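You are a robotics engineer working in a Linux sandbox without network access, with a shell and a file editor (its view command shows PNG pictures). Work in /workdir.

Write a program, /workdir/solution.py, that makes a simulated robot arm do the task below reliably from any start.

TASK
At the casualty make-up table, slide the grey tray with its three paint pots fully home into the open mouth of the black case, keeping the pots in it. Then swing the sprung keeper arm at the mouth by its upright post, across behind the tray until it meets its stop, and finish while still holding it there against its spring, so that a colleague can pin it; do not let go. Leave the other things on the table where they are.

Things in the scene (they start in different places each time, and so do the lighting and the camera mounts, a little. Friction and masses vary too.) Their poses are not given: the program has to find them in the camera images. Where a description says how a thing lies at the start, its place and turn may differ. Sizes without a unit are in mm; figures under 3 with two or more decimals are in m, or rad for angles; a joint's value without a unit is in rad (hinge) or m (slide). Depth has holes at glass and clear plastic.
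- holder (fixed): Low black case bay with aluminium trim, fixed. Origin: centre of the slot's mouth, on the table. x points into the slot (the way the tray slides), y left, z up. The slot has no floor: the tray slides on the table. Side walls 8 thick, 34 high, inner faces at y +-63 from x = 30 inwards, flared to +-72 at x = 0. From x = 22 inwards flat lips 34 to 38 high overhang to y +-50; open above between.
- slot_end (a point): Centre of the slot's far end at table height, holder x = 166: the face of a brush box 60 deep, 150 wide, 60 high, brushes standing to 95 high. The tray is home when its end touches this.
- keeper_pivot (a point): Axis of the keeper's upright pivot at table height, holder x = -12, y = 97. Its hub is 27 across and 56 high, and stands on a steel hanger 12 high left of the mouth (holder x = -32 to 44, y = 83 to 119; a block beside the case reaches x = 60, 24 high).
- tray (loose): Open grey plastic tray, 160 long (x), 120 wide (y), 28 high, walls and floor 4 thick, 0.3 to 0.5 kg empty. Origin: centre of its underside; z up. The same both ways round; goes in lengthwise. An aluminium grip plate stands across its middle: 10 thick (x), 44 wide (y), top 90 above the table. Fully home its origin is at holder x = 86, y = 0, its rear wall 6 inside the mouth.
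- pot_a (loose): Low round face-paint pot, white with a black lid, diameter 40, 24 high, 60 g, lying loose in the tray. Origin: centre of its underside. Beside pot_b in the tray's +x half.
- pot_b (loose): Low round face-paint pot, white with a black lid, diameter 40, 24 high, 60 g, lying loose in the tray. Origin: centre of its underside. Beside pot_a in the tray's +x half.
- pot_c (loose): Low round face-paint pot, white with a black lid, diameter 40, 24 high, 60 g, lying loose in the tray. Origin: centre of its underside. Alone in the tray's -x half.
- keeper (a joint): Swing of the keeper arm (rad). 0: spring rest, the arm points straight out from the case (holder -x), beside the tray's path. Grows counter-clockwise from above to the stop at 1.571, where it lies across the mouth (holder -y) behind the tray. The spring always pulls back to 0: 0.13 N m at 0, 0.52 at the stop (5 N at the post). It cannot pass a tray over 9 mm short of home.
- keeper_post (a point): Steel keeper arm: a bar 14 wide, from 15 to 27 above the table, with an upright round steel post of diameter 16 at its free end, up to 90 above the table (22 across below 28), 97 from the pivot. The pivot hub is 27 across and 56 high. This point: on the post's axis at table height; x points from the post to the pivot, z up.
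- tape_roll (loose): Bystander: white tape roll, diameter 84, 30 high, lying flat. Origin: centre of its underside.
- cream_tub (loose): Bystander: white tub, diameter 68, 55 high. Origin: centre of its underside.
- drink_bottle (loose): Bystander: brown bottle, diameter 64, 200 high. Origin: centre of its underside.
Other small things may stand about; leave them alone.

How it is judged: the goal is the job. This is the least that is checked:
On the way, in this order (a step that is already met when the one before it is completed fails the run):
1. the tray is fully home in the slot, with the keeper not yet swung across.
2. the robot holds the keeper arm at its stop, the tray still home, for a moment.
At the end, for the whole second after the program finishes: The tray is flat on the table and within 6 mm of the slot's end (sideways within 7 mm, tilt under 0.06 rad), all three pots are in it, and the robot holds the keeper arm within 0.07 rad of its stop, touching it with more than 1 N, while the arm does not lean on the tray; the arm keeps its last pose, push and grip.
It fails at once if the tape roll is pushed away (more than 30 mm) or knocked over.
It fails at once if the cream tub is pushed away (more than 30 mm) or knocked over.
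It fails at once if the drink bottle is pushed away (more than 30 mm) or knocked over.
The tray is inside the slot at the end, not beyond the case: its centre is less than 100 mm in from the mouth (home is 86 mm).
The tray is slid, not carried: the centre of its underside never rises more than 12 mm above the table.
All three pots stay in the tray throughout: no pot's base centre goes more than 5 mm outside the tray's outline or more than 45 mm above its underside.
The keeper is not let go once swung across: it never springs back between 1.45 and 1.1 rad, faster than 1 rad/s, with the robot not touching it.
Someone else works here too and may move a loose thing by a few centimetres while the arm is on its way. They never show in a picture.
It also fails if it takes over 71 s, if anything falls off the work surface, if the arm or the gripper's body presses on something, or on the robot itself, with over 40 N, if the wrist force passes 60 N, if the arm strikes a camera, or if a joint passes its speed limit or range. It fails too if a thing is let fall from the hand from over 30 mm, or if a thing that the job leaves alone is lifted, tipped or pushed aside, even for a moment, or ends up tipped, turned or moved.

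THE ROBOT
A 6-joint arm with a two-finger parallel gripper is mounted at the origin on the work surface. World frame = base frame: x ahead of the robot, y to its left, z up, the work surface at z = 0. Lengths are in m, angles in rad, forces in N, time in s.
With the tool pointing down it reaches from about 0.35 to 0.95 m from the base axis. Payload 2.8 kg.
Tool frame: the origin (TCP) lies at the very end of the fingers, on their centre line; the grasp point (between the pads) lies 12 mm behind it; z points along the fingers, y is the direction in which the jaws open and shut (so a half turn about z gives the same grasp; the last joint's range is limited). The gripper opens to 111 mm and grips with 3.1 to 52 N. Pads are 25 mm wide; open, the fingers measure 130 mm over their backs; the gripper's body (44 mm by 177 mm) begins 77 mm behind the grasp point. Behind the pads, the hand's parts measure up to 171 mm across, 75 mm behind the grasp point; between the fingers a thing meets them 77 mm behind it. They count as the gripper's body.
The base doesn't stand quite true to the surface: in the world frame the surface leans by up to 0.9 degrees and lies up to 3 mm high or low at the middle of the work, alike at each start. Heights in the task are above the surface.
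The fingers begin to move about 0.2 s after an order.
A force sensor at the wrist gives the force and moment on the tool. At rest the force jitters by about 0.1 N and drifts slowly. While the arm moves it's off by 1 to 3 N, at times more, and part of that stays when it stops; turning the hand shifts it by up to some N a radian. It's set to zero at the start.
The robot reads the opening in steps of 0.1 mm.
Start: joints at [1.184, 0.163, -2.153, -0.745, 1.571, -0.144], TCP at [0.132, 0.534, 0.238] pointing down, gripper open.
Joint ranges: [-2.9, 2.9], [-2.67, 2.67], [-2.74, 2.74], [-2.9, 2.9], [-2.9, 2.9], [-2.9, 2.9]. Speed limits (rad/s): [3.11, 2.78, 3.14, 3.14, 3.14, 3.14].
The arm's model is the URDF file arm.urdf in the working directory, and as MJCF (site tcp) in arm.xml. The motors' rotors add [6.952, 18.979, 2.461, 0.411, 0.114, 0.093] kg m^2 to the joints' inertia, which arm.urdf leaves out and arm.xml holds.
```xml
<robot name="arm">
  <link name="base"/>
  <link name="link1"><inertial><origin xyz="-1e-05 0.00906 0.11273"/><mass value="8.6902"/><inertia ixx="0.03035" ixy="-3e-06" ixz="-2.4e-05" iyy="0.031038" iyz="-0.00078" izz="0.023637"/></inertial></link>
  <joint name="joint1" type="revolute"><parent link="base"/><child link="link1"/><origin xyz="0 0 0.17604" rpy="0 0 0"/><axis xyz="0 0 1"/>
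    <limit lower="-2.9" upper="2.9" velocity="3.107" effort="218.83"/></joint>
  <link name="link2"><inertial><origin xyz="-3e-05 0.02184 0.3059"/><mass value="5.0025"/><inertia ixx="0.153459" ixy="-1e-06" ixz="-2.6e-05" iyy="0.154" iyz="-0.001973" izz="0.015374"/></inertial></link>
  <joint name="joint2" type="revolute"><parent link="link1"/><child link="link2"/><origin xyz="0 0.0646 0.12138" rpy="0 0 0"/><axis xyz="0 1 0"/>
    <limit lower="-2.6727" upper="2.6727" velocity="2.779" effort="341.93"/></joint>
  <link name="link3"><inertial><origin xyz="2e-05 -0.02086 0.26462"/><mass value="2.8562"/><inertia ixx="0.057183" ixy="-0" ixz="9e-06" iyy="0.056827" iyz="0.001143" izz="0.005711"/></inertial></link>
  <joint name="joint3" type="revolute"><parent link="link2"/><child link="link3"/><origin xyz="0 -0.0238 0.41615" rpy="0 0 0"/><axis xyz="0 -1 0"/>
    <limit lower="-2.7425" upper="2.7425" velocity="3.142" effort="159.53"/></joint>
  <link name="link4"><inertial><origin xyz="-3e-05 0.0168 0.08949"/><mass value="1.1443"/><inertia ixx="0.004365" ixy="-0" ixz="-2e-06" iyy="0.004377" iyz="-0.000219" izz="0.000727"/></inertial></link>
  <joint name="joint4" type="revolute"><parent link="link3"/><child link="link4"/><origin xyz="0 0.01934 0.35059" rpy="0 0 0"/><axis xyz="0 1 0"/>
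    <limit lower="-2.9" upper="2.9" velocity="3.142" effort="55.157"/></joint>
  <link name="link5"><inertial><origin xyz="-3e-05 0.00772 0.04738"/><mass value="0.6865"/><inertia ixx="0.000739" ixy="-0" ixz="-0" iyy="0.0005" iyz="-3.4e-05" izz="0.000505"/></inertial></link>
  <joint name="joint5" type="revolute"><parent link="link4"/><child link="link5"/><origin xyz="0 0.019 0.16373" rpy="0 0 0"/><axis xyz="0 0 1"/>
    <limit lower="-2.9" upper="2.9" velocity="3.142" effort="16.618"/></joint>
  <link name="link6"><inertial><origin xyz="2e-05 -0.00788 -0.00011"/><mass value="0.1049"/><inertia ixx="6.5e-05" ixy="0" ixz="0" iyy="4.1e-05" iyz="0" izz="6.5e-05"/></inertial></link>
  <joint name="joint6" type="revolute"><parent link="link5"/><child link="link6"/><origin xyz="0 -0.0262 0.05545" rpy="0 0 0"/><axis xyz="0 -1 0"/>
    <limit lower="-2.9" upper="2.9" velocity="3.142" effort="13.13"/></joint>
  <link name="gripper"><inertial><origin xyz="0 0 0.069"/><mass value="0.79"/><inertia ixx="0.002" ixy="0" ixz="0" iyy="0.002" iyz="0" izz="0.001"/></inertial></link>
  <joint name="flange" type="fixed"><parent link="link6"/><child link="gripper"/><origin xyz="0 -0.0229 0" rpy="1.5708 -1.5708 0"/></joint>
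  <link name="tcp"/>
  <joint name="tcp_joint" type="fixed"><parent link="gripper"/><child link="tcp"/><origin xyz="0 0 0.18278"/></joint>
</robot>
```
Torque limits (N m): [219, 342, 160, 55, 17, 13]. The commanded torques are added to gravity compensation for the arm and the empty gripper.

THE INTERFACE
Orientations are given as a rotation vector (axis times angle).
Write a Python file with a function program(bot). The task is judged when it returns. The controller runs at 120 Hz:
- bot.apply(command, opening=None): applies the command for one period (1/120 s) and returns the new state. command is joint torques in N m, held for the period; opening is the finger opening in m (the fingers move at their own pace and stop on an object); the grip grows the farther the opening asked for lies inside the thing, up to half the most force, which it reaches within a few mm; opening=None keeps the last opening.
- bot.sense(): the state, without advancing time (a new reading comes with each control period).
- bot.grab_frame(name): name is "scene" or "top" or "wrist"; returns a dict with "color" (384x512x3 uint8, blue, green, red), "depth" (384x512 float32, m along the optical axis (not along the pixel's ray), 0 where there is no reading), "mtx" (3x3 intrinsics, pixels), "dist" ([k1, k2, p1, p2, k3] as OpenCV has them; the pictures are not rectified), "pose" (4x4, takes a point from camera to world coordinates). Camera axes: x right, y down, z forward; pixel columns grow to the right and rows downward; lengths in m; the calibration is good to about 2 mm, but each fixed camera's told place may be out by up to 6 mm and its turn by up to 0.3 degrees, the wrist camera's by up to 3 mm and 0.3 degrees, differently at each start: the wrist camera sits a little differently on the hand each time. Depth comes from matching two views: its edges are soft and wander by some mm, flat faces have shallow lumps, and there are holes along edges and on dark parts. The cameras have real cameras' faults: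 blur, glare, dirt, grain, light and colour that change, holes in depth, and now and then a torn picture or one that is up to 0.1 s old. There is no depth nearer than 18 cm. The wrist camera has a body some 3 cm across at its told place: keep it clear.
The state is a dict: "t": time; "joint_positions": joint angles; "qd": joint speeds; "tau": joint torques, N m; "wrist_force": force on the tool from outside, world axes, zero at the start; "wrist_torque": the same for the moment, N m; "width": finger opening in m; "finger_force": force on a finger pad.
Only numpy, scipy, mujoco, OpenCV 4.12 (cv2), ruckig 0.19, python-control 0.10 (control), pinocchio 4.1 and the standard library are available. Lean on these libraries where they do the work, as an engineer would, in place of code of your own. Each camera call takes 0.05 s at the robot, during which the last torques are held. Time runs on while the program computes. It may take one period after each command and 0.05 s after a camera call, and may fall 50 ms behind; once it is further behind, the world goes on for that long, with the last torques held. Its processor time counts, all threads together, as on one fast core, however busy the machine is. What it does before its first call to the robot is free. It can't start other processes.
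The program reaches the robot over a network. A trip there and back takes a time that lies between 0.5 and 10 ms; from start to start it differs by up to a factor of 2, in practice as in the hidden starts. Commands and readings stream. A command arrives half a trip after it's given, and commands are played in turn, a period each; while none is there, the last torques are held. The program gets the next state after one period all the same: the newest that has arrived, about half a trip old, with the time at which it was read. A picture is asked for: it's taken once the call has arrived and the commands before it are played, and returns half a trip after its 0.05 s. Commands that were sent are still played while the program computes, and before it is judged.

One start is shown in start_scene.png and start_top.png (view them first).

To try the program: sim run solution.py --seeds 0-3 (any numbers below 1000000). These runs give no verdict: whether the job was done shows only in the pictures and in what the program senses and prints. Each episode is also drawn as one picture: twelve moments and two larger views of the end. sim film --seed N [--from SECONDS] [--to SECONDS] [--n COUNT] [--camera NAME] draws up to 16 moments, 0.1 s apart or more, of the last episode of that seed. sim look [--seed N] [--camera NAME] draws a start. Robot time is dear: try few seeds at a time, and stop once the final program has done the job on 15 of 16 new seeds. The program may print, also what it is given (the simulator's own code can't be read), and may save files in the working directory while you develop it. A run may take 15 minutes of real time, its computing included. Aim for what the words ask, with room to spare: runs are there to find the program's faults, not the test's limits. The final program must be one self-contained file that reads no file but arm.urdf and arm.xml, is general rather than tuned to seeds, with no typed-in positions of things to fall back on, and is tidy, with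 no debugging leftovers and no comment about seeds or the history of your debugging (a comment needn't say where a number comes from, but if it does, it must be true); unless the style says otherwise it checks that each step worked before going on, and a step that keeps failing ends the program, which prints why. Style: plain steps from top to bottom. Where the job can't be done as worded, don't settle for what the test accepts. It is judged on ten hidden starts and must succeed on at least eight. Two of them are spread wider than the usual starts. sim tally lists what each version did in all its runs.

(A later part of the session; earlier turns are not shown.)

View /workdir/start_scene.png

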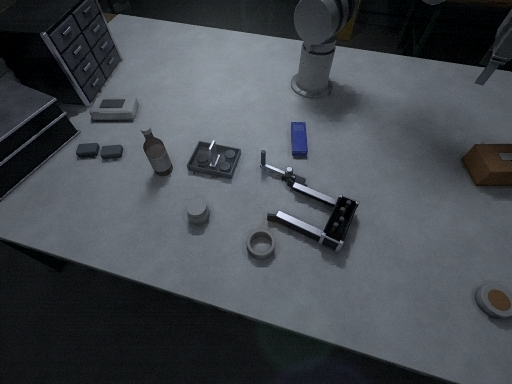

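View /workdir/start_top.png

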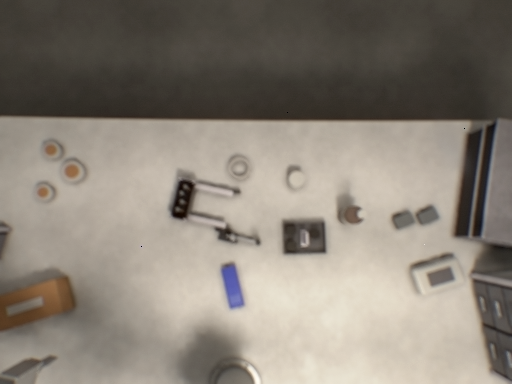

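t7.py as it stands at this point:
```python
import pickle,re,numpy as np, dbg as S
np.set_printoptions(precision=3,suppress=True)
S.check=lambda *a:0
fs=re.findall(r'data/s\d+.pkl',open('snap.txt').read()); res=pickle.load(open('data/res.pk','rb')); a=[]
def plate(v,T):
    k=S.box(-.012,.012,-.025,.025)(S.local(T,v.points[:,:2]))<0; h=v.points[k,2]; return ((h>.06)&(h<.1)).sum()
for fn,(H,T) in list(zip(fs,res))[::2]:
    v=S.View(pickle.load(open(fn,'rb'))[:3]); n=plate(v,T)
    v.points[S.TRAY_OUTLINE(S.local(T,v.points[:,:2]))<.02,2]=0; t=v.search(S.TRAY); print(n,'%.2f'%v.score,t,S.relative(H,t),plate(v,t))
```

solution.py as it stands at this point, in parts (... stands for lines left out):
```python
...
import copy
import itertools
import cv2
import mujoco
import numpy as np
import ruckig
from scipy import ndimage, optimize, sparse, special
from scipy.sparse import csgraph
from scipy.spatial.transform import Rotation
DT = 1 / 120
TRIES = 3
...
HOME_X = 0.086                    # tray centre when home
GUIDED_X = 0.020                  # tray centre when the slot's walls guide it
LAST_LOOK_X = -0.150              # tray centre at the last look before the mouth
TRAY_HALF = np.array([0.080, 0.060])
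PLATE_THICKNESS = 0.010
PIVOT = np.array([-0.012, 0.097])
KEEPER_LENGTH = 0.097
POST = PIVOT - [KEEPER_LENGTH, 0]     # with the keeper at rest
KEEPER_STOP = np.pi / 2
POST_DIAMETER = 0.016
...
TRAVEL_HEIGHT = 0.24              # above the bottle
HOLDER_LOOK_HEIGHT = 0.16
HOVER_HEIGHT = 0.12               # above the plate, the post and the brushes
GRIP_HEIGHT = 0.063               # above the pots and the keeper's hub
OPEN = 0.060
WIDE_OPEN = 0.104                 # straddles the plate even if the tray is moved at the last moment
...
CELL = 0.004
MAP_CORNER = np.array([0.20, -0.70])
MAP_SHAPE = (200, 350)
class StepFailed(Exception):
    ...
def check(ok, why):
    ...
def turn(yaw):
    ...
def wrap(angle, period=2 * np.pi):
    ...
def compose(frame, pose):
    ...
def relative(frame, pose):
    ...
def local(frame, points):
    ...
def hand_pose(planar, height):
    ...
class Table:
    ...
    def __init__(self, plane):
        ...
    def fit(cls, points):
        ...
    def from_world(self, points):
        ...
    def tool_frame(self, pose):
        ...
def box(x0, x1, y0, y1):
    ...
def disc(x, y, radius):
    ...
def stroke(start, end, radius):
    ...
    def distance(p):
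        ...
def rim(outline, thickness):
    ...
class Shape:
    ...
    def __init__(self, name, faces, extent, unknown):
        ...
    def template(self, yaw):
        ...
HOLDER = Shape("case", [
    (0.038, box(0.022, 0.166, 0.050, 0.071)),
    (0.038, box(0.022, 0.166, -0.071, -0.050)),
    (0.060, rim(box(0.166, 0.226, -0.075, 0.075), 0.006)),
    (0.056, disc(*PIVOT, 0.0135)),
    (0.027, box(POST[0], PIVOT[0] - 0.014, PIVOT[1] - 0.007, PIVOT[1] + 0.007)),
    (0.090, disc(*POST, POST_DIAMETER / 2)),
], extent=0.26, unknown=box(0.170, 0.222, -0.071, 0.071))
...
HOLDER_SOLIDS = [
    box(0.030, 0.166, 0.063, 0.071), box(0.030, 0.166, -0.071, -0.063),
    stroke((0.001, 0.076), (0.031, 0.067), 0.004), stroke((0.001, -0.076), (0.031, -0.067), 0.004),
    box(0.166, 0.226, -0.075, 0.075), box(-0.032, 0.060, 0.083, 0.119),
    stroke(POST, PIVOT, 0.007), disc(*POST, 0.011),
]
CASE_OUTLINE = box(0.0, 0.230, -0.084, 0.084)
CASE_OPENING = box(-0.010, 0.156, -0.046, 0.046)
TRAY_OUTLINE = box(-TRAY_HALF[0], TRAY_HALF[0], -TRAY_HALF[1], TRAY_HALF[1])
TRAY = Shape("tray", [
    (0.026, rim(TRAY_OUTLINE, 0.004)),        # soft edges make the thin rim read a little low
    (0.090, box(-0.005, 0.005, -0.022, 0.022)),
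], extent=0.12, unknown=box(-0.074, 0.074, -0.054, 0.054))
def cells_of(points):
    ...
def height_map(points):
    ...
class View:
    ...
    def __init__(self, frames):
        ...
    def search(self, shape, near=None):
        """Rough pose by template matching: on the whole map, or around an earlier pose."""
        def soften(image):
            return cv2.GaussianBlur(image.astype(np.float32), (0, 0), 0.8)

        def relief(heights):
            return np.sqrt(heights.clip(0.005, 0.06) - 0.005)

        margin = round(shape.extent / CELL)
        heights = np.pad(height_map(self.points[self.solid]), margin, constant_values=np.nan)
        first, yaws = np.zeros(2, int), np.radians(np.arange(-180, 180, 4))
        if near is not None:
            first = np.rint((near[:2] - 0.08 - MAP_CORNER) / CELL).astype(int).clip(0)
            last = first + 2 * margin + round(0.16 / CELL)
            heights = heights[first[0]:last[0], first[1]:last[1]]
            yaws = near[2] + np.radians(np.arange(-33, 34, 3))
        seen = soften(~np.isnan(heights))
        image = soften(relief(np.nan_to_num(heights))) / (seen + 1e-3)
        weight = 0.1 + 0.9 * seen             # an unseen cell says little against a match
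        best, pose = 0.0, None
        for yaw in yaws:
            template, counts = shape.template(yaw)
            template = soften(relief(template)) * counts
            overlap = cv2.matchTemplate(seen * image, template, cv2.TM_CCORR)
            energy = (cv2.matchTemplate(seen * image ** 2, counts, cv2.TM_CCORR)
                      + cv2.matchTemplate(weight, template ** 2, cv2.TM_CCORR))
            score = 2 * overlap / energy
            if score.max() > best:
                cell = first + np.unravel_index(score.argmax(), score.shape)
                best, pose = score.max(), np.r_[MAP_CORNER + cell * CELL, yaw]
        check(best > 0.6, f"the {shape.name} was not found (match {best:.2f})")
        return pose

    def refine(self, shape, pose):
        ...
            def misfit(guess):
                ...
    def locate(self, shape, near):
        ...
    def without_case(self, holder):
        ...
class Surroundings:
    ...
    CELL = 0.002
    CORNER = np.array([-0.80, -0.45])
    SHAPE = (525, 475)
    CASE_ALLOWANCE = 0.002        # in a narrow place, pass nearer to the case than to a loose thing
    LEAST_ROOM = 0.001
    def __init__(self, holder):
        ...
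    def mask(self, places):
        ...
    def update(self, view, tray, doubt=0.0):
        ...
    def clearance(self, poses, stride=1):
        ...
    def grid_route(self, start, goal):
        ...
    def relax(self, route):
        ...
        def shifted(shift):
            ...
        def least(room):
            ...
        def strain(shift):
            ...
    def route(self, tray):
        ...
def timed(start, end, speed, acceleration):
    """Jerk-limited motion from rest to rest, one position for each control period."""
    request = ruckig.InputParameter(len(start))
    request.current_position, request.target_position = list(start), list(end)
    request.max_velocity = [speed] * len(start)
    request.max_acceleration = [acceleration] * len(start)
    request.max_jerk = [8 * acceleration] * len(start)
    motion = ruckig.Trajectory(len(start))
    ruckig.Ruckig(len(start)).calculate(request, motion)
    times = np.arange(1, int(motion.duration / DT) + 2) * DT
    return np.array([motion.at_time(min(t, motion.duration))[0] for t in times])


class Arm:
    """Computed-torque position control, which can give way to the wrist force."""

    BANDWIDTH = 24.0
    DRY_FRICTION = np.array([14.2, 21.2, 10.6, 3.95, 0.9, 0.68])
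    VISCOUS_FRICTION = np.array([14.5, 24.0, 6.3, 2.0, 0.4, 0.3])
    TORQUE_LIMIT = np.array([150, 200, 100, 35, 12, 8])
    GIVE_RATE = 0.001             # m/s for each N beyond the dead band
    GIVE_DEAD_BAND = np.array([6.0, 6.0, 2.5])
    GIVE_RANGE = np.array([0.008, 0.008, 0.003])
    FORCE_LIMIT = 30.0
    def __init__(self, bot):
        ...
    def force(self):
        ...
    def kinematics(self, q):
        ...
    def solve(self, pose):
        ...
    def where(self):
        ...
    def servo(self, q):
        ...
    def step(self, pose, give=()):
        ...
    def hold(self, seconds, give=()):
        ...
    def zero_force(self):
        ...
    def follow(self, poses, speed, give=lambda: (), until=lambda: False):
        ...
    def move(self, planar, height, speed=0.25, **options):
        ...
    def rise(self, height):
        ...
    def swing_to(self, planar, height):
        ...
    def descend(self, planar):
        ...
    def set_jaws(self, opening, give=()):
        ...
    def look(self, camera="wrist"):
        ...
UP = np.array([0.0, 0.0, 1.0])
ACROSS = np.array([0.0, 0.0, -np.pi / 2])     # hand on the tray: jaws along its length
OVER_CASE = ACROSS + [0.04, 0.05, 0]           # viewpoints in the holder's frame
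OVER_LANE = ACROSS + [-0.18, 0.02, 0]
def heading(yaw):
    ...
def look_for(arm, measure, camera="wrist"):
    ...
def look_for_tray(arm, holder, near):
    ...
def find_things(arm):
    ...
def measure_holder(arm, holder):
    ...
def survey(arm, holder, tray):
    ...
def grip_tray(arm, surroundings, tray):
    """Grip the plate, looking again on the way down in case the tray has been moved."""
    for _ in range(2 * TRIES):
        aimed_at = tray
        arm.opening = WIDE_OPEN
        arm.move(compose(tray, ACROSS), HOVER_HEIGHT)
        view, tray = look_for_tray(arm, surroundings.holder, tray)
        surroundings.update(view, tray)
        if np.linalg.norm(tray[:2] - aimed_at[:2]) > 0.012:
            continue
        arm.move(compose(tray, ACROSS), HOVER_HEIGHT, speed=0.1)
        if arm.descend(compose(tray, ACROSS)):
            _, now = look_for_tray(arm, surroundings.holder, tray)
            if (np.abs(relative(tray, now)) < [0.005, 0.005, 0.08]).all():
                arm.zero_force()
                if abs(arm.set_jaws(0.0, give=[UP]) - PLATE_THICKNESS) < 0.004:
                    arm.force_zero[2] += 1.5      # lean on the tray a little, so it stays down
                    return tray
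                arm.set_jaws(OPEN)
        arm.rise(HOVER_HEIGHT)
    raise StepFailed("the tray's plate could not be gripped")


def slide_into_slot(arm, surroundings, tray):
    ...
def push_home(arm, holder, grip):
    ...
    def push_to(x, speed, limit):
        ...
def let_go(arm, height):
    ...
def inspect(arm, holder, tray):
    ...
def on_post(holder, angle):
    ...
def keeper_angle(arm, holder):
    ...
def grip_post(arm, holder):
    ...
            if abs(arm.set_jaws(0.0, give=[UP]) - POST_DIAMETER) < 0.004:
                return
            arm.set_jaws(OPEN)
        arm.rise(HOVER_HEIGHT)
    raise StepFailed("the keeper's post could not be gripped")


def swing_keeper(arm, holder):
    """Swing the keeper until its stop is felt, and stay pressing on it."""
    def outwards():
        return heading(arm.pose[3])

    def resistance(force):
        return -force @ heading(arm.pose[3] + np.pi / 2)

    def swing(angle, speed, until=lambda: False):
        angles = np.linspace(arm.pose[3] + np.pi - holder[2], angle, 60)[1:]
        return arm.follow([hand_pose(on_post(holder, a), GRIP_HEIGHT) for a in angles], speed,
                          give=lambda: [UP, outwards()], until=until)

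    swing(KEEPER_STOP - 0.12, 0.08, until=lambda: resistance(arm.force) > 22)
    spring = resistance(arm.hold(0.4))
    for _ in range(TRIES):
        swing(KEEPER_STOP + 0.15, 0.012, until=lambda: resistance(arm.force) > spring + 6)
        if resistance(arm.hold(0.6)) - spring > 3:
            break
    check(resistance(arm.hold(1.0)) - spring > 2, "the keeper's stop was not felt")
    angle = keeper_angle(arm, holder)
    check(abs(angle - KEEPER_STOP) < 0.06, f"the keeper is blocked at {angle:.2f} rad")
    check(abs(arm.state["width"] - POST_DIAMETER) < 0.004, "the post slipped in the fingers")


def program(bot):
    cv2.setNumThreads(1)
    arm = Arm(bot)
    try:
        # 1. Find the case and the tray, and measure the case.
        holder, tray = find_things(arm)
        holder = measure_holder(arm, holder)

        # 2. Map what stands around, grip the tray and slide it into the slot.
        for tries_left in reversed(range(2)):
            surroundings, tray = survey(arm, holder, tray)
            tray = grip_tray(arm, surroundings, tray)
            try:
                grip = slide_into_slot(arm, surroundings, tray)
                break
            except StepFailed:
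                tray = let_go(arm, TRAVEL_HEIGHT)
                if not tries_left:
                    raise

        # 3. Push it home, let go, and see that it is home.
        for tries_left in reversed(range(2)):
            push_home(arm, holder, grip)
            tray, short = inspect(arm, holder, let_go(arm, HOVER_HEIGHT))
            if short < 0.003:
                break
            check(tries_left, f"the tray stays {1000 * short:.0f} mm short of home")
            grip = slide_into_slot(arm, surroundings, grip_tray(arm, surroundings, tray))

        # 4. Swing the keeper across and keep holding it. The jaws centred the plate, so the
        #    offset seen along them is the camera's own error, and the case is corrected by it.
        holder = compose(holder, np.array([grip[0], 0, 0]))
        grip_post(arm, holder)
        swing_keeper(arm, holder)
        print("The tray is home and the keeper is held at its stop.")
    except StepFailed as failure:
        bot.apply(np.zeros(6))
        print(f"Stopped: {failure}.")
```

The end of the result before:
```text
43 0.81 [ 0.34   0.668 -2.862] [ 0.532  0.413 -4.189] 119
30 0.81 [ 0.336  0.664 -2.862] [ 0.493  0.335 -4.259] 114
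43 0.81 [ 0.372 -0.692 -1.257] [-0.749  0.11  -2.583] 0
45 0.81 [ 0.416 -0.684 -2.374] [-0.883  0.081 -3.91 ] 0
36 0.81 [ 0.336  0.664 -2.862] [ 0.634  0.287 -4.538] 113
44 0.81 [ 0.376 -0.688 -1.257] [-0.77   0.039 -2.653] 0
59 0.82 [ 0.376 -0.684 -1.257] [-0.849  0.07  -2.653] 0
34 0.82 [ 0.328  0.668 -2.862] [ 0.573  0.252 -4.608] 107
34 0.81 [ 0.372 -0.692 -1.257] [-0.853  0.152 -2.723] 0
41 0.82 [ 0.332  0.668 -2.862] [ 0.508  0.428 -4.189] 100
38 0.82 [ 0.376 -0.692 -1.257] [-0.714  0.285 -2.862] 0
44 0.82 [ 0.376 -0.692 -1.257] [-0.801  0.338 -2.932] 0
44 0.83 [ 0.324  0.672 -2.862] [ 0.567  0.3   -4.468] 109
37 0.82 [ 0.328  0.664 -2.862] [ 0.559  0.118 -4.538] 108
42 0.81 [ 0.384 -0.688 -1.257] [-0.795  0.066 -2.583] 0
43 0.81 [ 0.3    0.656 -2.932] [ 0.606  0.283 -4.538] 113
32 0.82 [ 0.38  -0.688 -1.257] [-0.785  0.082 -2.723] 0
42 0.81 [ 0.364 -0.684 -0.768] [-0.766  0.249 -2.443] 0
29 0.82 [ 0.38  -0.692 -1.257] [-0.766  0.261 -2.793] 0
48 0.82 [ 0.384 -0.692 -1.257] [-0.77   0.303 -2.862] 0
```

```bash
cd /workdir; python - <<'E'
for f in ('dbg.py','solution.py'):
    s=open(f).read()
    def rep(a,b):
        global s
        assert a in s,a
        s=s.replace(a,b)
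    rep("margin, constant_values=np.nan)","margin)")
    rep('''            _, now = look_for_tray(arm, surroundings.holder, tray)
''','''            # From this low, too little shows of a tray that is in the slot to look for it.
            in_slot = relative(surroundings.holder, tray)[0] > -TRAY_HALF[0]
            now = tray if in_slot else look_for_tray(arm, surroundings.holder, tray)[1]
''')
    open(f,'w').write(s)
E
python t7.py | cut -c1-40
cat dbg.py hook.txt | sed 's/FR.append(frames)/FR.append([dict(f,color=None) for f in frames])/' > dev.py
cat dev.py - > dev2.py <<'E'
_ph=push_home; K=[0]
def push_home(arm,h,g):
    K[0]+=1
    if K[0]>1: return _ph(arm,h,g)
    arm.move(compose(compose(h,np.array([.07,0,0])),g),GRIP_HEIGHT,.05)
E
sim run dev2.py --seeds 0-0
```

```text
43 0.76 [ 0.312  0.656 -2.862] [ 0.513  
30 0.76 [ 0.34   0.664 -2.862] [ 0.494  
43 0.76 [ 0.312  0.64  -3.142] [ 0.529  
45 0.76 [ 0.324  0.66  -2.862] [ 0.457  
36 0.76 [ 0.336  0.664 -2.862] [ 0.634  
44 0.75 [ 0.304  0.656 -2.862] [ 0.541  
59 0.76 [ 0.336  0.668 -2.862] [ 0.476  
34 0.75 [ 0.328  0.668 -2.862] [ 0.573  
34 0.76 [ 0.304  0.652 -2.862] [ 0.477  
41 0.76 [ 0.332  0.668 -2.862] [ 0.508  
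38 0.76 [ 0.3    0.652 -2.862] [ 0.631  
44 0.76 [ 0.332  0.66  -2.862] [ 0.548  
44 0.76 [ 0.324  0.672 -2.862] [ 0.567  
37 0.76 [ 0.328  0.664 -2.862] [ 0.559  
42 0.76 [ 0.324  0.664 -2.862] [ 0.502  
43 0.77 [ 0.3    0.656 -2.862] [ 0.606  
32 0.75 [ 0.328  0.672 -2.862] [ 0.562  
42 0.76 [ 0.328  0.66  -2.862] [ 0.574  
29 0.76 [ 0.332  0.66  -2.862] [ 0.584  
48 0.76 [ 0.336  0.664 -2.862] [ 0.587  
seed 0: ran (52.37 s, 1.7 s of it while the program computed)
  peaks (forces smoothed over 0.04 s; joint_speed as a share of its limit): {'wrist_N': 16.89, 'joint_speed': 0.39}
  printed:
    [0.92] [0.91] [0.90] 4.0 refine case [0.6063 0.0503 1.3325]
    [0.91] 7.8 refine tray [ 0.5769 -0.2429  1.7562]
    [0.89] 9.6 refine tray [ 0.5773 -0.2434  1.756 ]
    [0.78] 12.4 refine tray [ 0.5774 -0.2437  1.7571]
    12.7 set_jaws 0.00986
    14.3 refine tray [ 0.5776 -0.2448  1.7578]
    DBG room 0.03744462787762565 0.004790747447059071 [-0.034  -0.0012  0.0153]
    14.3 plan 53 [-0.2936 -0.0417  0.4254]
    17.7 refine tray [ 0.579  -0.1026  1.3482]
    DBG room 0.0368344522430572 0.004794103585205628 [-0.034  -0.0012  0.015 ]
    17.7 plan 30 [-0.1551 -0.0095  0.0158]
    13.9 slide_into_slot [ 0.0014  0.0001 -1.5729]
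    23.4 set_jaws 0.059972
    [0.88] 26.5 refine tray [0.6221 0.1186 1.3301]
    DBG inspect [ 0.07    0.0008 -0.0024]
    [0.86] 27.8 refine tray [0.6226 0.1186 1.3308]
    30.4 set_jaws 0.00986
    32.0 refine tray [0.6225 0.1174 1.3313]
    31.6 slide_into_slot [ 0.0013  0.0001 -1.5718]
    DBG home [ 0.0864 -0.0003 -0.0016] [  2.006  -11.0327   1.2121] [0.     0.     0.0002]
    32.0 push_home None
    34.9 set_jaws 0.059972
    [0.91] 38.0 refine tray [0.626  0.1345 1.34  ]
    DBG inspect [0.0865 0.0008 0.0075]
    42.2 set_jaws 0.015544
    DBG pre 1.441691479548469 -5.70897066203221 [7.4758 3.3229 0.0034] [ 0.001  -0.0009 -0.0004]
    DBG stop 1.5828490381647213 7.47890456135141 [ 2.6473 -2.5869  0.2799] [ 0.001  -0.0009 -0.0005]
    42.9 swing_keeper None
    The tray is home and the keeper is held at its stop.
    data/r179921641217.pkl
seed 0 drawn, picture: /workdir/pics/film_54_0.png
1 run
```

```bash
cd /workdir; python - <<'E'
s=open('solution.py').read()
def rep(a,b):
    global s
    assert a in s,a
    s=s.replace(a,b)
i=s.index("    swing(KEEPER_STOP - 0.12"); j=s.index("def program")
s=s[:i]+'''    swing(KEEPER_STOP - 0.12, 0.08, until=lambda: resistance(arm.force) > 22)
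    arm.zero_force()              # takes out the spring, and the sensor's shift from the turn
    for _ in range(TRIES):
        swing(KEEPER_STOP + 0.15, 0.012, until=lambda: resistance(arm.force) > 6)
        if resistance(arm.hold(0.6)) > 3:
            break
    pressing, angle = resistance(arm.hold(1.0)), keeper_angle(arm, holder)
    check(pressing > 2, "the keeper's stop was not felt")
    check(abs(angle - KEEPER_STOP) < 0.06, f"the keeper is blocked at {angle:.2f} rad")
    check(abs(arm.state["width"] - POST_DIAMETER) < 0.004, "the post slipped in the fingers")
    return angle, pressing


'''+s[j:]
rep('and stay pressing on it."""','and stay there; returns the angle and the push."""')
rep('''        swing_keeper(arm, holder)
        print("The tray is home and the keeper is held at its stop.")''','''        angle, pressing = swing_keeper(arm, holder)
        print(f"The tray is home (gap {1000 * short:.1f} mm). The keeper is held at {angle:.2f} rad, "
              f"pressing on its stop with {pressing:.1f} N.")''')
rep("[0.008, 0.008, 0.003]","[0.006, 0.006, 0.004]")
open('solution.py','w').write(s)
E
cat solution.py; python -m pyflakes solution.py
```

```bash
cd /workdir; sim run solution.py --seeds 100-107
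```

```text
"""Slide the paint tray home into the case, then swing the keeper across and hold it.

A planar pose is (x, y, yaw) on the table; a hand pose is (x, y, height, yaw), with the
fingers square to the table. Units are m, rad, N and s.
"""
import copy
import itertools

import cv2
import mujoco
import numpy as np
import ruckig
from scipy import ndimage, optimize, sparse, special
from scipy.sparse import csgraph
from scipy.spatial.transform import Rotation

DT = 1 / 120
TRIES = 3

# The things, in the holder's frame or the tray's own.
HOME_X = 0.086                    # tray centre when home
GUIDED_X = 0.020                  # tray centre when the slot's walls guide it
LAST_LOOK_X = -0.150              # tray centre at the last look before the mouth
TRAY_HALF = np.array([0.080, 0.060])
PLATE_THICKNESS = 0.010
PIVOT = np.array([-0.012, 0.097])
KEEPER_LENGTH = 0.097
POST = PIVOT - [KEEPER_LENGTH, 0]     # with the keeper at rest
KEEPER_STOP = np.pi / 2
POST_DIAMETER = 0.016

# Fingertip heights and openings.
TRAVEL_HEIGHT = 0.24              # above the bottle
HOLDER_LOOK_HEIGHT = 0.16
HOVER_HEIGHT = 0.12               # above the plate, the post and the brushes
GRIP_HEIGHT = 0.063               # above the pots and the keeper's hub
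OPEN = 0.060
WIDE_OPEN = 0.104                 # straddles the plate even if the tray is moved at the last moment

# The map of the table in front of the robot.
CELL = 0.004
MAP_CORNER = np.array([0.20, -0.70])
MAP_SHAPE = (200, 350)


class StepFailed(Exception):
    pass


def check(ok, why):
    if not ok:
        raise StepFailed(why)


# ---------------------------------------------------------------- planar geometry

def turn(yaw):
    return np.array([[np.cos(yaw), -np.sin(yaw)], [np.sin(yaw), np.cos(yaw)]])


def wrap(angle, period=2 * np.pi):
    return (angle + period / 2) % period - period / 2


def compose(frame, pose):
    return np.r_[frame[:2] + turn(frame[2]) @ pose[:2], frame[2] + pose[2]]


def relative(frame, pose):
    return np.r_[local(frame, pose[:2]), pose[2] - frame[2]]


def local(frame, points):
    return (points - frame[:2]) @ turn(frame[2])


def hand_pose(planar, height):
    return np.array([planar[0], planar[1], height, planar[2]])


class Table:
    """The plane z = a x + b y + c, and the change between world and table coordinates."""

    def __init__(self, plane):
        self.plane = np.array(plane)
        normal = np.array([-plane[0], -plane[1], 1.0])
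        self.normal = normal / np.linalg.norm(normal)
        self.lean = Rotation.from_rotvec(np.cross([0, 0, 1], self.normal)).as_matrix()

    @classmethod
    def fit(cls, points):
        basis = np.c_[points[:, :2], np.ones(len(points))]
        plane = np.zeros(3)
        for band in (0.02, 0.008, 0.004, 0.003):
            on = np.abs(points[:, 2] - basis @ plane) < band
            check(on.sum() > 200, "the table is not visible")
            plane = np.linalg.lstsq(basis[on], points[on, 2], rcond=None)[0]
        return cls(plane)

    def from_world(self, points):
        height = points[..., 2] - points[..., :2] @ self.plane[:2] - self.plane[2]
        height = height[..., None] * self.normal[2]
        return np.concatenate([points[..., :2] - height * self.normal[:2], height], axis=-1)

    def tool_frame(self, pose):
        x, y, height, yaw = pose
        c, s = np.cos(yaw), np.sin(yaw)
        position = np.array([x, y, self.plane @ [x, y, 1]]) + height * self.normal
        return position, self.lean @ np.array([[c, s, 0], [s, -c, 0], [0, 0, -1]])


# ---------------------------------------------------------------- perception

def box(x0, x1, y0, y1):
    """Signed distance function of a rectangle."""
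    return lambda p: np.maximum(np.abs(p[..., 0] - (x0 + x1) / 2) - (x1 - x0) / 2,
                                np.abs(p[..., 1] - (y0 + y1) / 2) - (y1 - y0) / 2)


def disc(x, y, radius):
    return lambda p: np.hypot(p[..., 0] - x, p[..., 1] - y) - radius


def stroke(start, end, radius):
    start, span = np.array(start), np.subtract(end, start)

    def distance(p):
        along = ((p - start) @ span / (span @ span)).clip(0, 1)
        return np.linalg.norm(p - start - along[..., None] * span, axis=-1) - radius
    return distance


def rim(outline, thickness):
    return lambda p: np.abs(outline(p) + thickness / 2) - thickness / 2


class Shape:
    """A thing as its top faces, each (height, outline), and an area of unknown content."""

    def __init__(self, name, faces, extent, unknown):
        self.name, self.faces, self.extent, self.unknown = name, faces, extent, unknown

    def template(self, yaw):
        """Heights of the turned shape on the map's grid, and which cells count."""
        axis = np.arange(-round(self.extent / CELL), round(self.extent / CELL) + 1) * CELL
        p = np.stack(np.meshgrid(axis, axis, indexing="ij"), axis=-1) @ turn(yaw)
        gaps = np.array([outline(p) for _, outline in self.faces])
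        tops = np.array([top for top, _ in self.faces])[:, None, None]
        heights = (tops * np.clip(0.5 - gaps / CELL, 0, 1)).max(axis=0)
        counts = (gaps.min(axis=0) < 0.002) | ((gaps.min(axis=0) < 0.016) & (self.unknown(p) > 0))
        return heights, counts.astype(np.float32)


HOLDER = Shape("case", [
    (0.038, box(0.022, 0.166, 0.050, 0.071)),
    (0.038, box(0.022, 0.166, -0.071, -0.050)),
    (0.060, rim(box(0.166, 0.226, -0.075, 0.075), 0.006)),
    (0.056, disc(*PIVOT, 0.0135)),
    (0.027, box(POST[0], PIVOT[0] - 0.014, PIVOT[1] - 0.007, PIVOT[1] + 0.007)),
    (0.090, disc(*POST, POST_DIAMETER / 2)),
], extent=0.26, unknown=box(0.170, 0.222, -0.071, 0.071))

# What the tray can bump into: side walls, flares, brush box, hanger, keeper bar, foot of the post.
HOLDER_SOLIDS = [
    box(0.030, 0.166, 0.063, 0.071), box(0.030, 0.166, -0.071, -0.063),
    stroke((0.001, 0.076), (0.031, 0.067), 0.004), stroke((0.001, -0.076), (0.031, -0.067), 0.004),
    box(0.166, 0.226, -0.075, 0.075), box(-0.032, 0.060, 0.083, 0.119),
    stroke(POST, PIVOT, 0.007), disc(*POST, 0.011),
]
CASE_OUTLINE = box(0.0, 0.230, -0.084, 0.084)
CASE_OPENING = box(-0.010, 0.156, -0.046, 0.046)

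TRAY_OUTLINE = box(-TRAY_HALF[0], TRAY_HALF[0], -TRAY_HALF[1], TRAY_HALF[1])
TRAY = Shape("tray", [
    (0.026, rim(TRAY_OUTLINE, 0.004)),        # soft edges make the thin rim read a little low
    (0.090, box(-0.005, 0.005, -0.022, 0.022)),
], extent=0.12, unknown=box(-0.074, 0.074, -0.054, 0.054))


def cells_of(points):
    """Flat map index of each point, and which points lie on the map."""
    index = np.rint((points[:, :2] - MAP_CORNER) / CELL).astype(int)
    inside = ((index >= 0) & (index < MAP_SHAPE)).all(axis=1)
    return index[:, 0] * MAP_SHAPE[1] + index[:, 1], inside


def height_map(points):
    """Mean height in each cell of the map; NaN where nothing was seen."""
    cell, inside = cells_of(points)
    size = MAP_SHAPE[0] * MAP_SHAPE[1]
    count = np.bincount(cell[inside], minlength=size)
    total = np.bincount(cell[inside], points[inside, 2], minlength=size)
    return np.where(count > 0, total / np.maximum(count, 1), np.nan).reshape(MAP_SHAPE)


class View:
    """Several depth pictures from one place, as points (x, y, height above the table)."""

    def __init__(self, frames):
        frame = frames[-1]
        stack = np.sort([f["depth"] for f in frames], axis=0)
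        readings = (stack > 0).sum(axis=0)
        depth = np.take_along_axis(stack, (len(frames) - 1 - readings // 2).clip(0)[None], 0)[0]
        window = np.ones((3, 3), np.uint8)
        step = cv2.dilate(depth, window) - cv2.erode(depth, window)
        solid = step < 10 * depth / frame["mtx"][0, 0]      # not smeared across an edge
        rows, columns = np.nonzero(depth > 0)
        rays = cv2.undistortPoints(np.c_[columns, rows].astype(np.float32)[:, None],
                                   frame["mtx"], np.array(frame["dist"]))[:, 0]
        points = np.c_[rays, np.ones(len(rays))] * depth[rows, columns, None]
        points = points @ frame["pose"][:3, :3].T + frame["pose"][:3, 3]
        keep = cells_of(points)[1] & (points[:, 2] > -0.03) & (points[:, 2] < 0.22)
        self.table = Table.fit(points[keep][::7])
        self.points = self.table.from_world(points[keep])
        self.solid = solid[rows, columns][keep]
        self.eye = frame["pose"][:2, 3]

    def search(self, shape, near=None):
        """Rough pose by template matching: on the whole map, or around an earlier pose."""
        def soften(image):
            return cv2.GaussianBlur(image.astype(np.float32), (0, 0), 0.8)

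        def relief(heights):
            return np.sqrt(heights.clip(0.005, 0.06) - 0.005)

        margin = round(shape.extent / CELL)
        heights = np.pad(height_map(self.points[self.solid]), margin)
        first, yaws = np.zeros(2, int), np.radians(np.arange(-180, 180, 4))
        if near is not None:
            first = np.rint((near[:2] - 0.08 - MAP_CORNER) / CELL).astype(int).clip(0)
            last = first + 2 * margin + round(0.16 / CELL)
            heights = heights[first[0]:last[0], first[1]:last[1]]
            yaws = near[2] + np.radians(np.arange(-33, 34, 3))
        seen = soften(~np.isnan(heights))
        image = soften(relief(np.nan_to_num(heights))) / (seen + 1e-3)
        weight = 0.1 + 0.9 * seen             # an unseen cell says little against a match
        best, pose = 0.0, None
        for yaw in yaws:
            template, counts = shape.template(yaw)
            template = soften(relief(template)) * counts
            overlap = cv2.matchTemplate(seen * image, template, cv2.TM_CCORR)
            energy = (cv2.matchTemplate(seen * image ** 2, counts, cv2.TM_CCORR)
                      + cv2.matchTemplate(weight, template ** 2, cv2.TM_CCORR))
            score = 2 * overlap / energy
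            if score.max() > best:
                cell = first + np.unravel_index(score.argmax(), score.shape)
                best, pose = score.max(), np.r_[MAP_CORNER + cell * CELL, yaw]
        check(best > 0.6, f"the {shape.name} was not found (match {best:.2f})")
        return pose

    def refine(self, shape, pose):
        """Exact pose: the points at each face's height must fall inside its outline."""
        slices = [self.points[np.abs(self.points[:, 2] - top) < 0.005, :2] for top, _ in shape.faces]
        for gate in (0.008, 0.004, 0.002):
            chosen = [(p[outline(local(pose, p)) < gate], outline)
                      for p, (_, outline) in zip(slices, shape.faces)]
            check(sum(len(p) for p, _ in chosen) > 300, f"too little of the {shape.name} is visible")

            def misfit(guess):
                return np.concatenate([np.maximum(outline(local(guess, p)) + 0.002, 0)
                                       for p, outline in chosen])

            pose = optimize.least_squares(misfit, pose, loss="soft_l1", f_scale=0.002,
                                          x_scale=[1, 1, 10], max_nfev=15).x
        return pose

    def locate(self, shape, near):
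        return self.refine(shape, self.search(shape, near))

    def without_case(self, holder):
        """The same view less the case, whose lips and brush box hide parts of a tray in the slot."""
        places = local(holder, self.points[:, :2])
        keep = (CASE_OUTLINE(places) > 0) | (CASE_OPENING(places) < 0)
        rest = copy.copy(self)
        rest.points, rest.solid = self.points[keep], self.solid[keep]
        return rest


# ---------------------------------------------------------------- the tray's route

class Surroundings:
    """A fine map, in the holder's frame, of what the tray has to get around."""

    CELL = 0.002
    CORNER = np.array([-0.80, -0.45])
    SHAPE = (525, 475)
    CASE_ALLOWANCE = 0.002        # in a narrow place, pass nearer to the case than to a loose thing
    LEAST_ROOM = 0.001

    def __init__(self, holder):
        self.holder = holder
        self.places = self.CORNER + self.CELL * np.moveaxis(np.indices(self.SHAPE), 0, -1)
        self.to_case = np.min([solid(self.places) for solid in HOLDER_SOLIDS], axis=0)
        self.on_case = (self.to_case < 0.012) | (CASE_OUTLINE(self.places) < 0.012)
        self.blocked = np.zeros(self.SHAPE, bool)
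        self.room = None
        corners = TRAY_HALF * [[1, 1], [-1, 1], [-1, -1], [1, -1]]
        self.outline = np.array([np.linspace(corners[k], (corners[k] + corners[k - side]) / 2, 17)
                                 for k in range(4) for side in (1, 3)])     # eight half sides

    def mask(self, places):
        index = np.rint((places - self.CORNER) / self.CELL).astype(int)
        mask = np.zeros(self.SHAPE, bool)
        mask[tuple(index[((index >= 0) & (index < self.SHAPE)).all(axis=1)].T)] = True
        return mask

    def update(self, view, tray, doubt=0.0):
        """Add what stands on the table in this view, and clear where it shows bare table.

        Nothing is added within `doubt` of the tray, for use while its pose is rough.
        """
        points = view.points[view.solid]
        places, heights = local(self.holder, points[:, :2]), points[:, 2]
        to_tray = TRAY_OUTLINE(local(relative(self.holder, tray), self.places))
        raised = self.mask(places[heights > 0.008]) & ~self.on_case & (to_tray > 0.008 + doubt)
        raised &= ndimage.uniform_filter(raised.astype(float), 5) > 0.15
        # Of a tall thing only the near side shows, so it is given some depth and width.
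        tall = self.places[raised & self.mask(places[heights > 0.065])]
        away = tall - local(self.holder, view.eye)
        away /= np.linalg.norm(away, axis=1, keepdims=True)
        hidden = self.mask(np.vstack([tall + depth * away for depth in np.arange(0, 0.04, 0.004)]))
        window = np.ones((3, 3), bool)
        bare = ndimage.binary_closing(self.mask(places[heights < 0.005]), window) & ~raised
        self.blocked |= raised | ndimage.binary_dilation(hidden, window, iterations=5)
        self.blocked &= ~ndimage.binary_erosion(bare, window) & (to_tray > 0)
        to_things = (ndimage.distance_transform_edt(~self.blocked)
                     - ndimage.distance_transform_edt(self.blocked)) * self.CELL
        self.room = np.minimum(to_things, self.to_case + self.CASE_ALLOWANCE)

    def clearance(self, poses, stride=1):
        """Room at the points of the tray's outline, indexed by pose, half side and point."""
        x, y = np.moveaxis(self.outline[:, ::stride], -1, 0)
        px, py, yaw = poses.T[..., None, None]
        c, s = np.cos(yaw), np.sin(yaw)
        cells = [(px + c * x - s * y - self.CORNER[0]) / self.CELL,
                 (py + s * x + c * y - self.CORNER[1]) / self.CELL]
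        return ndimage.map_coordinates(self.room, cells, order=1, mode="nearest")

    def grid_route(self, start, goal):
        """The cheapest way over a grid of poses, where little room costs more."""
        pitch, spare = np.array([0.006, 0.006, 0.06]), np.array([10, 10, 6])
        origin = np.rint((start - goal) / pitch).astype(int)
< truncated lines 343-445 >
...):
        return self.filtered_force - self.force_zero

    def kinematics(self, q):
        self.data.qpos[:] = q
        mujoco.mj_kinematics(self.model, self.data)
        mujoco.mj_comPos(self.model, self.data)
        jacobian = np.zeros((6, 6))
        mujoco.mj_jacSite(self.model, self.data, jacobian[:3], jacobian[3:], 0)
        return self.data.site_xpos[0].copy(), self.data.site_xmat[0].reshape(3, 3).copy(), jacobian

    def solve(self, pose):
        position, rotation = self.table.tool_frame(pose)
        q = self.q.copy()
        for _ in range(60):
            p, r, jacobian = self.kinematics(q)
            error = np.r_[position - p, cv2.Rodrigues(rotation @ r.T)[0].ravel()]
            change = np.linalg.solve(jacobian, error)
            q += change / max(1, np.abs(change).max() / 0.3)
            if np.abs(error).max() < 1e-4:
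                break
        check(np.abs(error).max() < 1e-4 and (np.abs(q) < self.model.jnt_range[:, 1] - 0.05).all(),
              "a pose is out of the arm's reach")
        return q

    def where(self):
        """The hand's measured planar pose."""
        p, r, _ = self.kinematics(self.state["joint_positions"])
        yaw = self.pose[3] + wrap(np.arctan2(r[1, 0], r[0, 0]) - self.pose[3])
        return np.r_[self.table.from_world(p)[:2], yaw]

    def servo(self, q):
        """One control period towards the joint angles q."""
        qd = (q - self.q) / DT
        qdd = np.clip((qd - self.qd) / DT, -8, 8)
        error = self.q - self.qd * DT / 2 - self.state["joint_positions"]
        self.integral = np.clip(self.integral + error * DT, -0.01, 0.01)
        w = self.BANDWIDTH
        self.data.qpos[:], self.data.qvel[:] = q, qd
        self.data.qacc[:] = (qdd + w * w * (error + 4 * self.integral)
                             + 1.5 * w * (self.qd - self.state["qd"]))
        mujoco.mj_inverse(self.model, self.data)
        torque = (self.data.qfrc_inverse + self.VISCOUS_FRICTION * qd
                  + self.DRY_FRICTION * np.tanh((qd + 10 * error) / 0.005))
        self.q, self.qd = q, qd
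        self.state = self.bot.apply(np.clip(torque, -self.TORQUE_LIMIT, self.TORQUE_LIMIT), self.opening)
        self.filtered_force += 0.2 * (self.state["wrist_force"] - self.filtered_force)

    def step(self, pose, give=()):
        """One control period towards a hand pose, giving way along the given directions."""
        for direction in give:
            push, band = self.force @ direction, np.linalg.norm(self.GIVE_DEAD_BAND * direction)
            excess = push - np.clip(push, -band, band)
            self.given += self.GIVE_RATE * excess * DT * direction
        self.given = np.clip(self.given, -self.GIVE_RANGE, self.GIVE_RANGE)
        self.pose = np.array(pose)
        self.servo(self.solve(self.pose + np.r_[self.given, 0]))

    def hold(self, seconds, give=()):
        """Stay put; returns the mean force over the second half of the time."""
        forces = []
        for _ in range(round(seconds / DT)):
            self.step(self.pose, give)
            forces.append(self.force)
        return np.mean(forces[len(forces) // 2:], axis=0)

    def zero_force(self):
        self.force_zero = self.force_zero + self.hold(0.35)

    def follow(self, poses, speed, give=lambda: (), until=lambda: False):
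        """Move on through the hand poses; returns whether `until` ended the move."""
        poses = np.vstack([self.pose, poses])
        lengths = np.linalg.norm(np.diff(poses, axis=0) * [1, 1, 1, 0.15], axis=1)
        marks = np.r_[0, np.cumsum(lengths + 1e-9)]
        for s in timed([0], [marks[-1]], speed, max(2.5 * speed, 0.1))[:, 0]:
            self.step([np.interp(s, marks, column) for column in poses.T], give())
            if until():
                return True
            check(np.linalg.norm(self.force) < self.FORCE_LIMIT, "the hand ran into something")
        return False

    def move(self, planar, height, speed=0.25, **options):
        return self.follow([hand_pose(planar, height)], speed, **options)

    def rise(self, height):
        self.pose, self.given = self.pose + np.r_[self.given, 0], np.zeros(3)
        self.move(self.pose[[0, 1, 3]], height, speed=0.2)

    def swing_to(self, planar, height):
        """A free move in joint space."""
        self.pose = hand_pose(planar, height)
        for q in timed(self.q, self.solve(self.pose), 1.0, 2.0):
            self.servo(q)

    def descend(self, planar):
        """Lower the open hand to gripping height; returns False if it lands on something."""
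        self.zero_force()
        return not self.move(planar, GRIP_HEIGHT, speed=0.05, until=lambda: self.force[2] > 6)

    def set_jaws(self, opening, give=()):
        """Order an opening and wait until the fingers rest; returns their opening."""
        self.opening = opening
        self.hold(0.35, give)
        for _ in range(25):
            before = self.state["width"]
            self.hold(0.1, give)
            if abs(self.state["width"] - before) < 0.0002:
                break
        return self.state["width"]

    def look(self, camera="wrist"):
        """Take pictures at rest; the joints' friction holds the arm while they are worked on."""
        if self.pose is not None:
            self.hold(0.25)
        self.bot.apply(np.zeros(6))
        return View([self.bot.grab_frame(camera) for _ in range(3)])


# ---------------------------------------------------------------- the job

UP = np.array([0.0, 0.0, 1.0])
ACROSS = np.array([0.0, 0.0, -np.pi / 2])     # hand on the tray: jaws along its length
OVER_CASE = ACROSS + [0.04, 0.05, 0]           # viewpoints in the holder's frame
OVER_LANE = ACROSS + [-0.18, 0.02, 0]


def heading(yaw):
    return np.array([np.cos(yaw), np.sin(yaw), 0.0])


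def look_for(arm, measure, camera="wrist"):
    """A view and what is measured in it, with fresh pictures if that fails."""
    for tries_left in reversed(range(TRIES)):
        try:
            view = arm.look(camera)
            return view, measure(view)
        except StepFailed:
            if not tries_left:
                raise


def look_for_tray(arm, holder, near):
    return look_for(arm, lambda view: view.without_case(holder).locate(TRAY, near))


def find_things(arm):
    """Rough poses of the case and the tray from overhead."""
    view, (holder, tray) = look_for(arm, lambda view: (view.search(HOLDER), view.search(TRAY)), "top")
    arm.table = view.table
    tray[2] = holder[2] + wrap(tray[2] - holder[2], np.pi)
    return holder, tray


def measure_holder(arm, holder):
    """Look at the case from close by, with the hand turned as it will be for the push."""
    viewpoint = compose(holder, OVER_CASE)
    arm.opening = OPEN
    arm.swing_to(viewpoint, TRAVEL_HEIGHT)
    arm.move(viewpoint, HOLDER_LOOK_HEIGHT)
    view, holder = look_for(arm, lambda view: view.locate(HOLDER, holder))
    arm.table = view.table
    arm.swing_to(viewpoint, TRAVEL_HEIGHT)
    return holder


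def survey(arm, holder, tray):
    """Map the lane before the mouth and the tray's neighbourhood, and stop above the tray."""
    surroundings = Surroundings(holder)
    arm.move(compose(holder, OVER_LANE), TRAVEL_HEIGHT, speed=0.35)
    surroundings.update(arm.look(), tray, doubt=0.05)
    arm.move(compose(tray, ACROSS), TRAVEL_HEIGHT, speed=0.35)
    view, tray = look_for_tray(arm, holder, tray)
    surroundings.update(view, tray)
    arm.move(compose(tray, ACROSS), TRAVEL_HEIGHT)
    return surroundings, tray


def grip_tray(arm, surroundings, tray):
    """Grip the plate, looking again on the way down in case the tray has been moved."""
    for _ in range(2 * TRIES):
        aimed_at = tray
        arm.opening = WIDE_OPEN
        arm.move(compose(tray, ACROSS), HOVER_HEIGHT)
        view, tray = look_for_tray(arm, surroundings.holder, tray)
        surroundings.update(view, tray)
        if np.linalg.norm(tray[:2] - aimed_at[:2]) > 0.012:
            continue
        arm.move(compose(tray, ACROSS), HOVER_HEIGHT, speed=0.1)
        if arm.descend(compose(tray, ACROSS)):
            # From this low, too little shows of a tray that is in the slot to look for it.
            in_slot = relative(surroundings.holder, tray)[0] > -TRAY_HALF[0]
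            now = tray if in_slot else look_for_tray(arm, surroundings.holder, tray)[1]
            if (np.abs(relative(tray, now)) < [0.005, 0.005, 0.08]).all():
                arm.zero_force()
                if abs(arm.set_jaws(0.0, give=[UP]) - PLATE_THICKNESS) < 0.004:
                    arm.force_zero[2] += 1.5      # lean on the tray a little, so it stays down
                    return tray
                arm.set_jaws(OPEN)
        arm.rise(HOVER_HEIGHT)
    raise StepFailed("the tray's plate could not be gripped")


def slide_into_slot(arm, surroundings, tray):
    """Slide in short legs, looking and planning anew; returns the hand's pose on the tray."""
    holder = surroundings.holder
    left = heading(holder[2] + np.pi / 2)
    for _ in range(10):
        view, tray = look_for(arm, lambda view: view.without_case(holder).refine(TRAY, tray))
        grip = relative(tray, arm.where())
        check(abs(arm.state["width"] - PLATE_THICKNESS) < 0.004 and abs(grip[1]) < 0.015,
              "the tray slipped in the fingers")
        if relative(holder, tray)[0] > GUIDED_X - 0.03:
            return grip
        surroundings.update(view, tray)
        route = surroundings.route(tray)
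        hand = [hand_pose(compose(compose(holder, pose), grip), GRIP_HEIGHT) for pose in route]
        outside = np.nonzero(route[:, 0] < LAST_LOOK_X)[0].max(initial=0)
        if outside < 5:
            arm.follow(hand[1:], speed=0.05, give=lambda: [UP, left])
            return grip
        end = outside if outside < 26 else 20
        arm.follow(hand[1:end + 1], speed=0.08, give=lambda: [UP])
        tray = compose(holder, route[end])
    raise StepFailed("the tray could not be brought to the mouth")


def push_home(arm, holder, grip):
    """Push the tray down the slot until it meets the end, then ease off."""
    inwards, left = heading(holder[2]), heading(holder[2] + np.pi / 2)

    def push_to(x, speed, limit):
        return arm.move(compose(compose(holder, np.array([x, 0, 0])), grip), GRIP_HEIGHT, speed,
                        give=lambda: [UP, left], until=lambda: -arm.force @ inwards > limit)

    if not push_to(HOME_X - 0.010, 0.05, 20):
        drag = -arm.hold(0.3) @ inwards
        push_to(HOME_X + 0.012, 0.01, max(drag, 4) + 7)
    arm.hold(0.3, give=[UP, left])
    arm.hold(0.5, give=[UP, left, inwards])


def let_go(arm, height):
    """Open the fingers and rise; returns where the tray was left."""
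    tray = compose(arm.where(), -ACROSS)
    check(arm.set_jaws(OPEN) > OPEN - 0.01, "the fingers did not open")
    arm.rise(height)
    return tray


def inspect(arm, holder, tray):
    """The tray's pose in the slot, and how far it is short of home."""
    arm.move(compose(holder, OVER_CASE), HOLDER_LOOK_HEIGHT)
    _, tray = look_for_tray(arm, holder, tray)
    return tray, HOME_X - relative(holder, tray)[0]


def on_post(holder, angle):
    """The hand on the post at a keeper angle, its jaws along the direction of swing."""
    return compose(holder, np.r_[PIVOT - KEEPER_LENGTH * heading(angle)[:2], angle - np.pi])


def keeper_angle(arm, holder):
    towards_pivot = PIVOT - local(holder, arm.where()[:2])
    return np.arctan2(towards_pivot[1], towards_pivot[0])


def grip_post(arm, holder):
    """Grip the post a little way into its swing, so the jaws never force it backwards."""
    place = on_post(holder, 0.04)
    for _ in range(TRIES):
        arm.move(place, HOVER_HEIGHT + 0.01)
        if arm.descend(place):
            arm.zero_force()
            if abs(arm.set_jaws(0.0, give=[UP]) - POST_DIAMETER) < 0.004:
                return
            arm.set_jaws(OPEN)
        arm.rise(HOVER_HEIGHT)
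    raise StepFailed("the keeper's post could not be gripped")


def swing_keeper(arm, holder):
    """Swing the keeper until its stop is felt, and stay there; returns the angle and the push."""
    def outwards():
        return heading(arm.pose[3])

    def resistance(force):
        return -force @ heading(arm.pose[3] + np.pi / 2)

    def swing(angle, speed, until=lambda: False):
        angles = np.linspace(arm.pose[3] + np.pi - holder[2], angle, 60)[1:]
        return arm.follow([hand_pose(on_post(holder, a), GRIP_HEIGHT) for a in angles], speed,
                          give=lambda: [UP, outwards()], until=until)

    swing(KEEPER_STOP - 0.12, 0.08, until=lambda: resistance(arm.force) > 22)
    arm.zero_force()              # takes out the spring, and the sensor's shift from the turn
    for _ in range(TRIES):
        swing(KEEPER_STOP + 0.15, 0.012, until=lambda: resistance(arm.force) > 6)
        if resistance(arm.hold(0.6)) > 3:
            break
    pressing, angle = resistance(arm.hold(1.0)), keeper_angle(arm, holder)
    check(pressing > 2, "the keeper's stop was not felt")
    check(abs(angle - KEEPER_STOP) < 0.06, f"the keeper is blocked at {angle:.2f} rad")
    check(abs(arm.state["width"] - POST_DIAMETER) < 0.004, "the post slipped in the fingers")
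    return angle, pressing


def program(bot):
    cv2.setNumThreads(1)
    arm = Arm(bot)
    try:
        # 1. Find the case and the tray, and measure the case.
        holder, tray = find_things(arm)
        holder = measure_holder(arm, holder)

        # 2. Map what stands around, grip the tray and slide it into the slot.
        for tries_left in reversed(range(2)):
            surroundings, tray = survey(arm, holder, tray)
            tray = grip_tray(arm, surroundings, tray)
            try:
                grip = slide_into_slot(arm, surroundings, tray)
                break
            except StepFailed:
                tray = let_go(arm, TRAVEL_HEIGHT)
                if not tries_left:
                    raise

        # 3. Push it home, let go, and see that it is home.
        for tries_left in reversed(range(2)):
            push_home(arm, holder, grip)
            tray, short = inspect(arm, holder, let_go(arm, HOVER_HEIGHT))
            if short < 0.003:
                break
            check(tries_left, f"the tray stays {1000 * short:.0f} mm short of home")
            grip = slide_into_slot(arm, surroundings, grip_tray(arm, surroundings, tray))

        # 4. Swing the keeper across and keep holding it. The jaws centred the plate, so the
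        #    offset seen along them is the camera's own error, and the case is corrected by it.
        holder = compose(holder, np.array([grip[0], 0, 0]))
        grip_post(arm, holder)
        angle, pressing = swing_keeper(arm, holder)
        print(f"The tray is home (gap {1000 * short:.1f} mm). The keeper is held at {angle:.2f} rad, "
              f"pressing on its stop with {pressing:.1f} N.")
    except StepFailed as failure:
        bot.apply(np.zeros(6))
        print(f"Stopped: {failure}.")
```

```text
seed 100: ran (48.28 s, 2.22 s of it while the program computed)
  peaks (forces smoothed over 0.04 s; joint_speed as a share of its limit): {'wrist_N': 19.09, 'joint_speed': 0.42}
  printed:
    The tray is home (gap -1.1 mm). The keeper is held at 1.59 rad, pressing on its stop with 8.7 N.
seed 101: ran (45.15 s, 2.0 s of it while the program computed)
  peaks (forces smoothed over 0.04 s; joint_speed as a share of its limit): {'wrist_N': 20.28, 'joint_speed': 0.36}
  printed:
    The tray is home (gap -0.4 mm). The keeper is held at 1.59 rad, pressing on its stop with 10.4 N.
seed 102: ran (46.23 s, 2.11 s of it while the program computed)
  peaks (forces smoothed over 0.04 s; joint_speed as a share of its limit): {'wrist_N': 17.19, 'joint_speed': 0.37}
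  printed:
    The tray is home (gap -0.2 mm). The keeper is held at 1.58 rad, pressing on its stop with 8.1 N.
seed 103: ran (42.98 s, 1.55 s of it while the program computed)
  peaks (forces smoothed over 0.04 s; joint_speed as a share of its limit): {'wrist_N': 19.1, 'joint_speed': 0.36}
  printed:
    The tray is home (gap -0.8 mm). The keeper is held at 1.59 rad, pressing on its stop with 9.8 N.
seed 104: ran (44.78 s, 1.79 s of it while the program computed)
  peaks (forces smoothed over 0.04 s; joint_speed as a share of its limit): {'wrist_N': 16.86, 'joint_speed': 0.37}
  printed:
    The tray is home (gap -1.2 mm). The keeper is held at 1.59 rad, pressing on its stop with 8.8 N.
seed 105: ran (45.85 s, 1.99 s of it while the program computed)
  peaks (forces smoothed over 0.04 s; joint_speed as a share of its limit): {'wrist_N': 17.35, 'joint_speed': 0.37}
  printed:
    The tray is home (gap -1.0 mm). The keeper is held at 1.59 rad, pressing on its stop with 8.3 N.
seed 106: ran (41.5 s, 1.46 s of it while the program computed)
  peaks (forces smoothed over 0.04 s; joint_speed as a share of its limit): {'wrist_N': 16.91, 'joint_speed': 0.35}
  printed:
    The tray is home (gap -0.9 mm). The keeper is held at 1.59 rad, pressing on its stop with 9.5 N.
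seed 107: ran (44.48 s, 1.77 s of it while the program computed)
  peaks (forces smoothed over 0.04 s; joint_speed as a share of its limit): {'wrist_N': 15.72, 'joint_speed': 0.35}
  printed:
    The tray is home (gap -0.7 mm). The keeper is held at 1.58 rad, pressing on its stop with 10.3 N.
seed 100 drawn, picture: /workdir/pics/film_62_100.png
seed 101 drawn, picture: /workdir/pics/film_62_101.png
seed 102 drawn, picture: /workdir/pics/film_62_102.png
seed 103 drawn, picture: /workdir/pics/film_62_103.png
seed 104 drawn, picture: /workdir/pics/film_62_104.png
seed 105 drawn, picture: /workdir/pics/film_62_105.png
seed 106 drawn, picture: /workdir/pics/film_62_106.png
seed 107 drawn, picture: /workdir/pics/film_62_107.png
8 run
```

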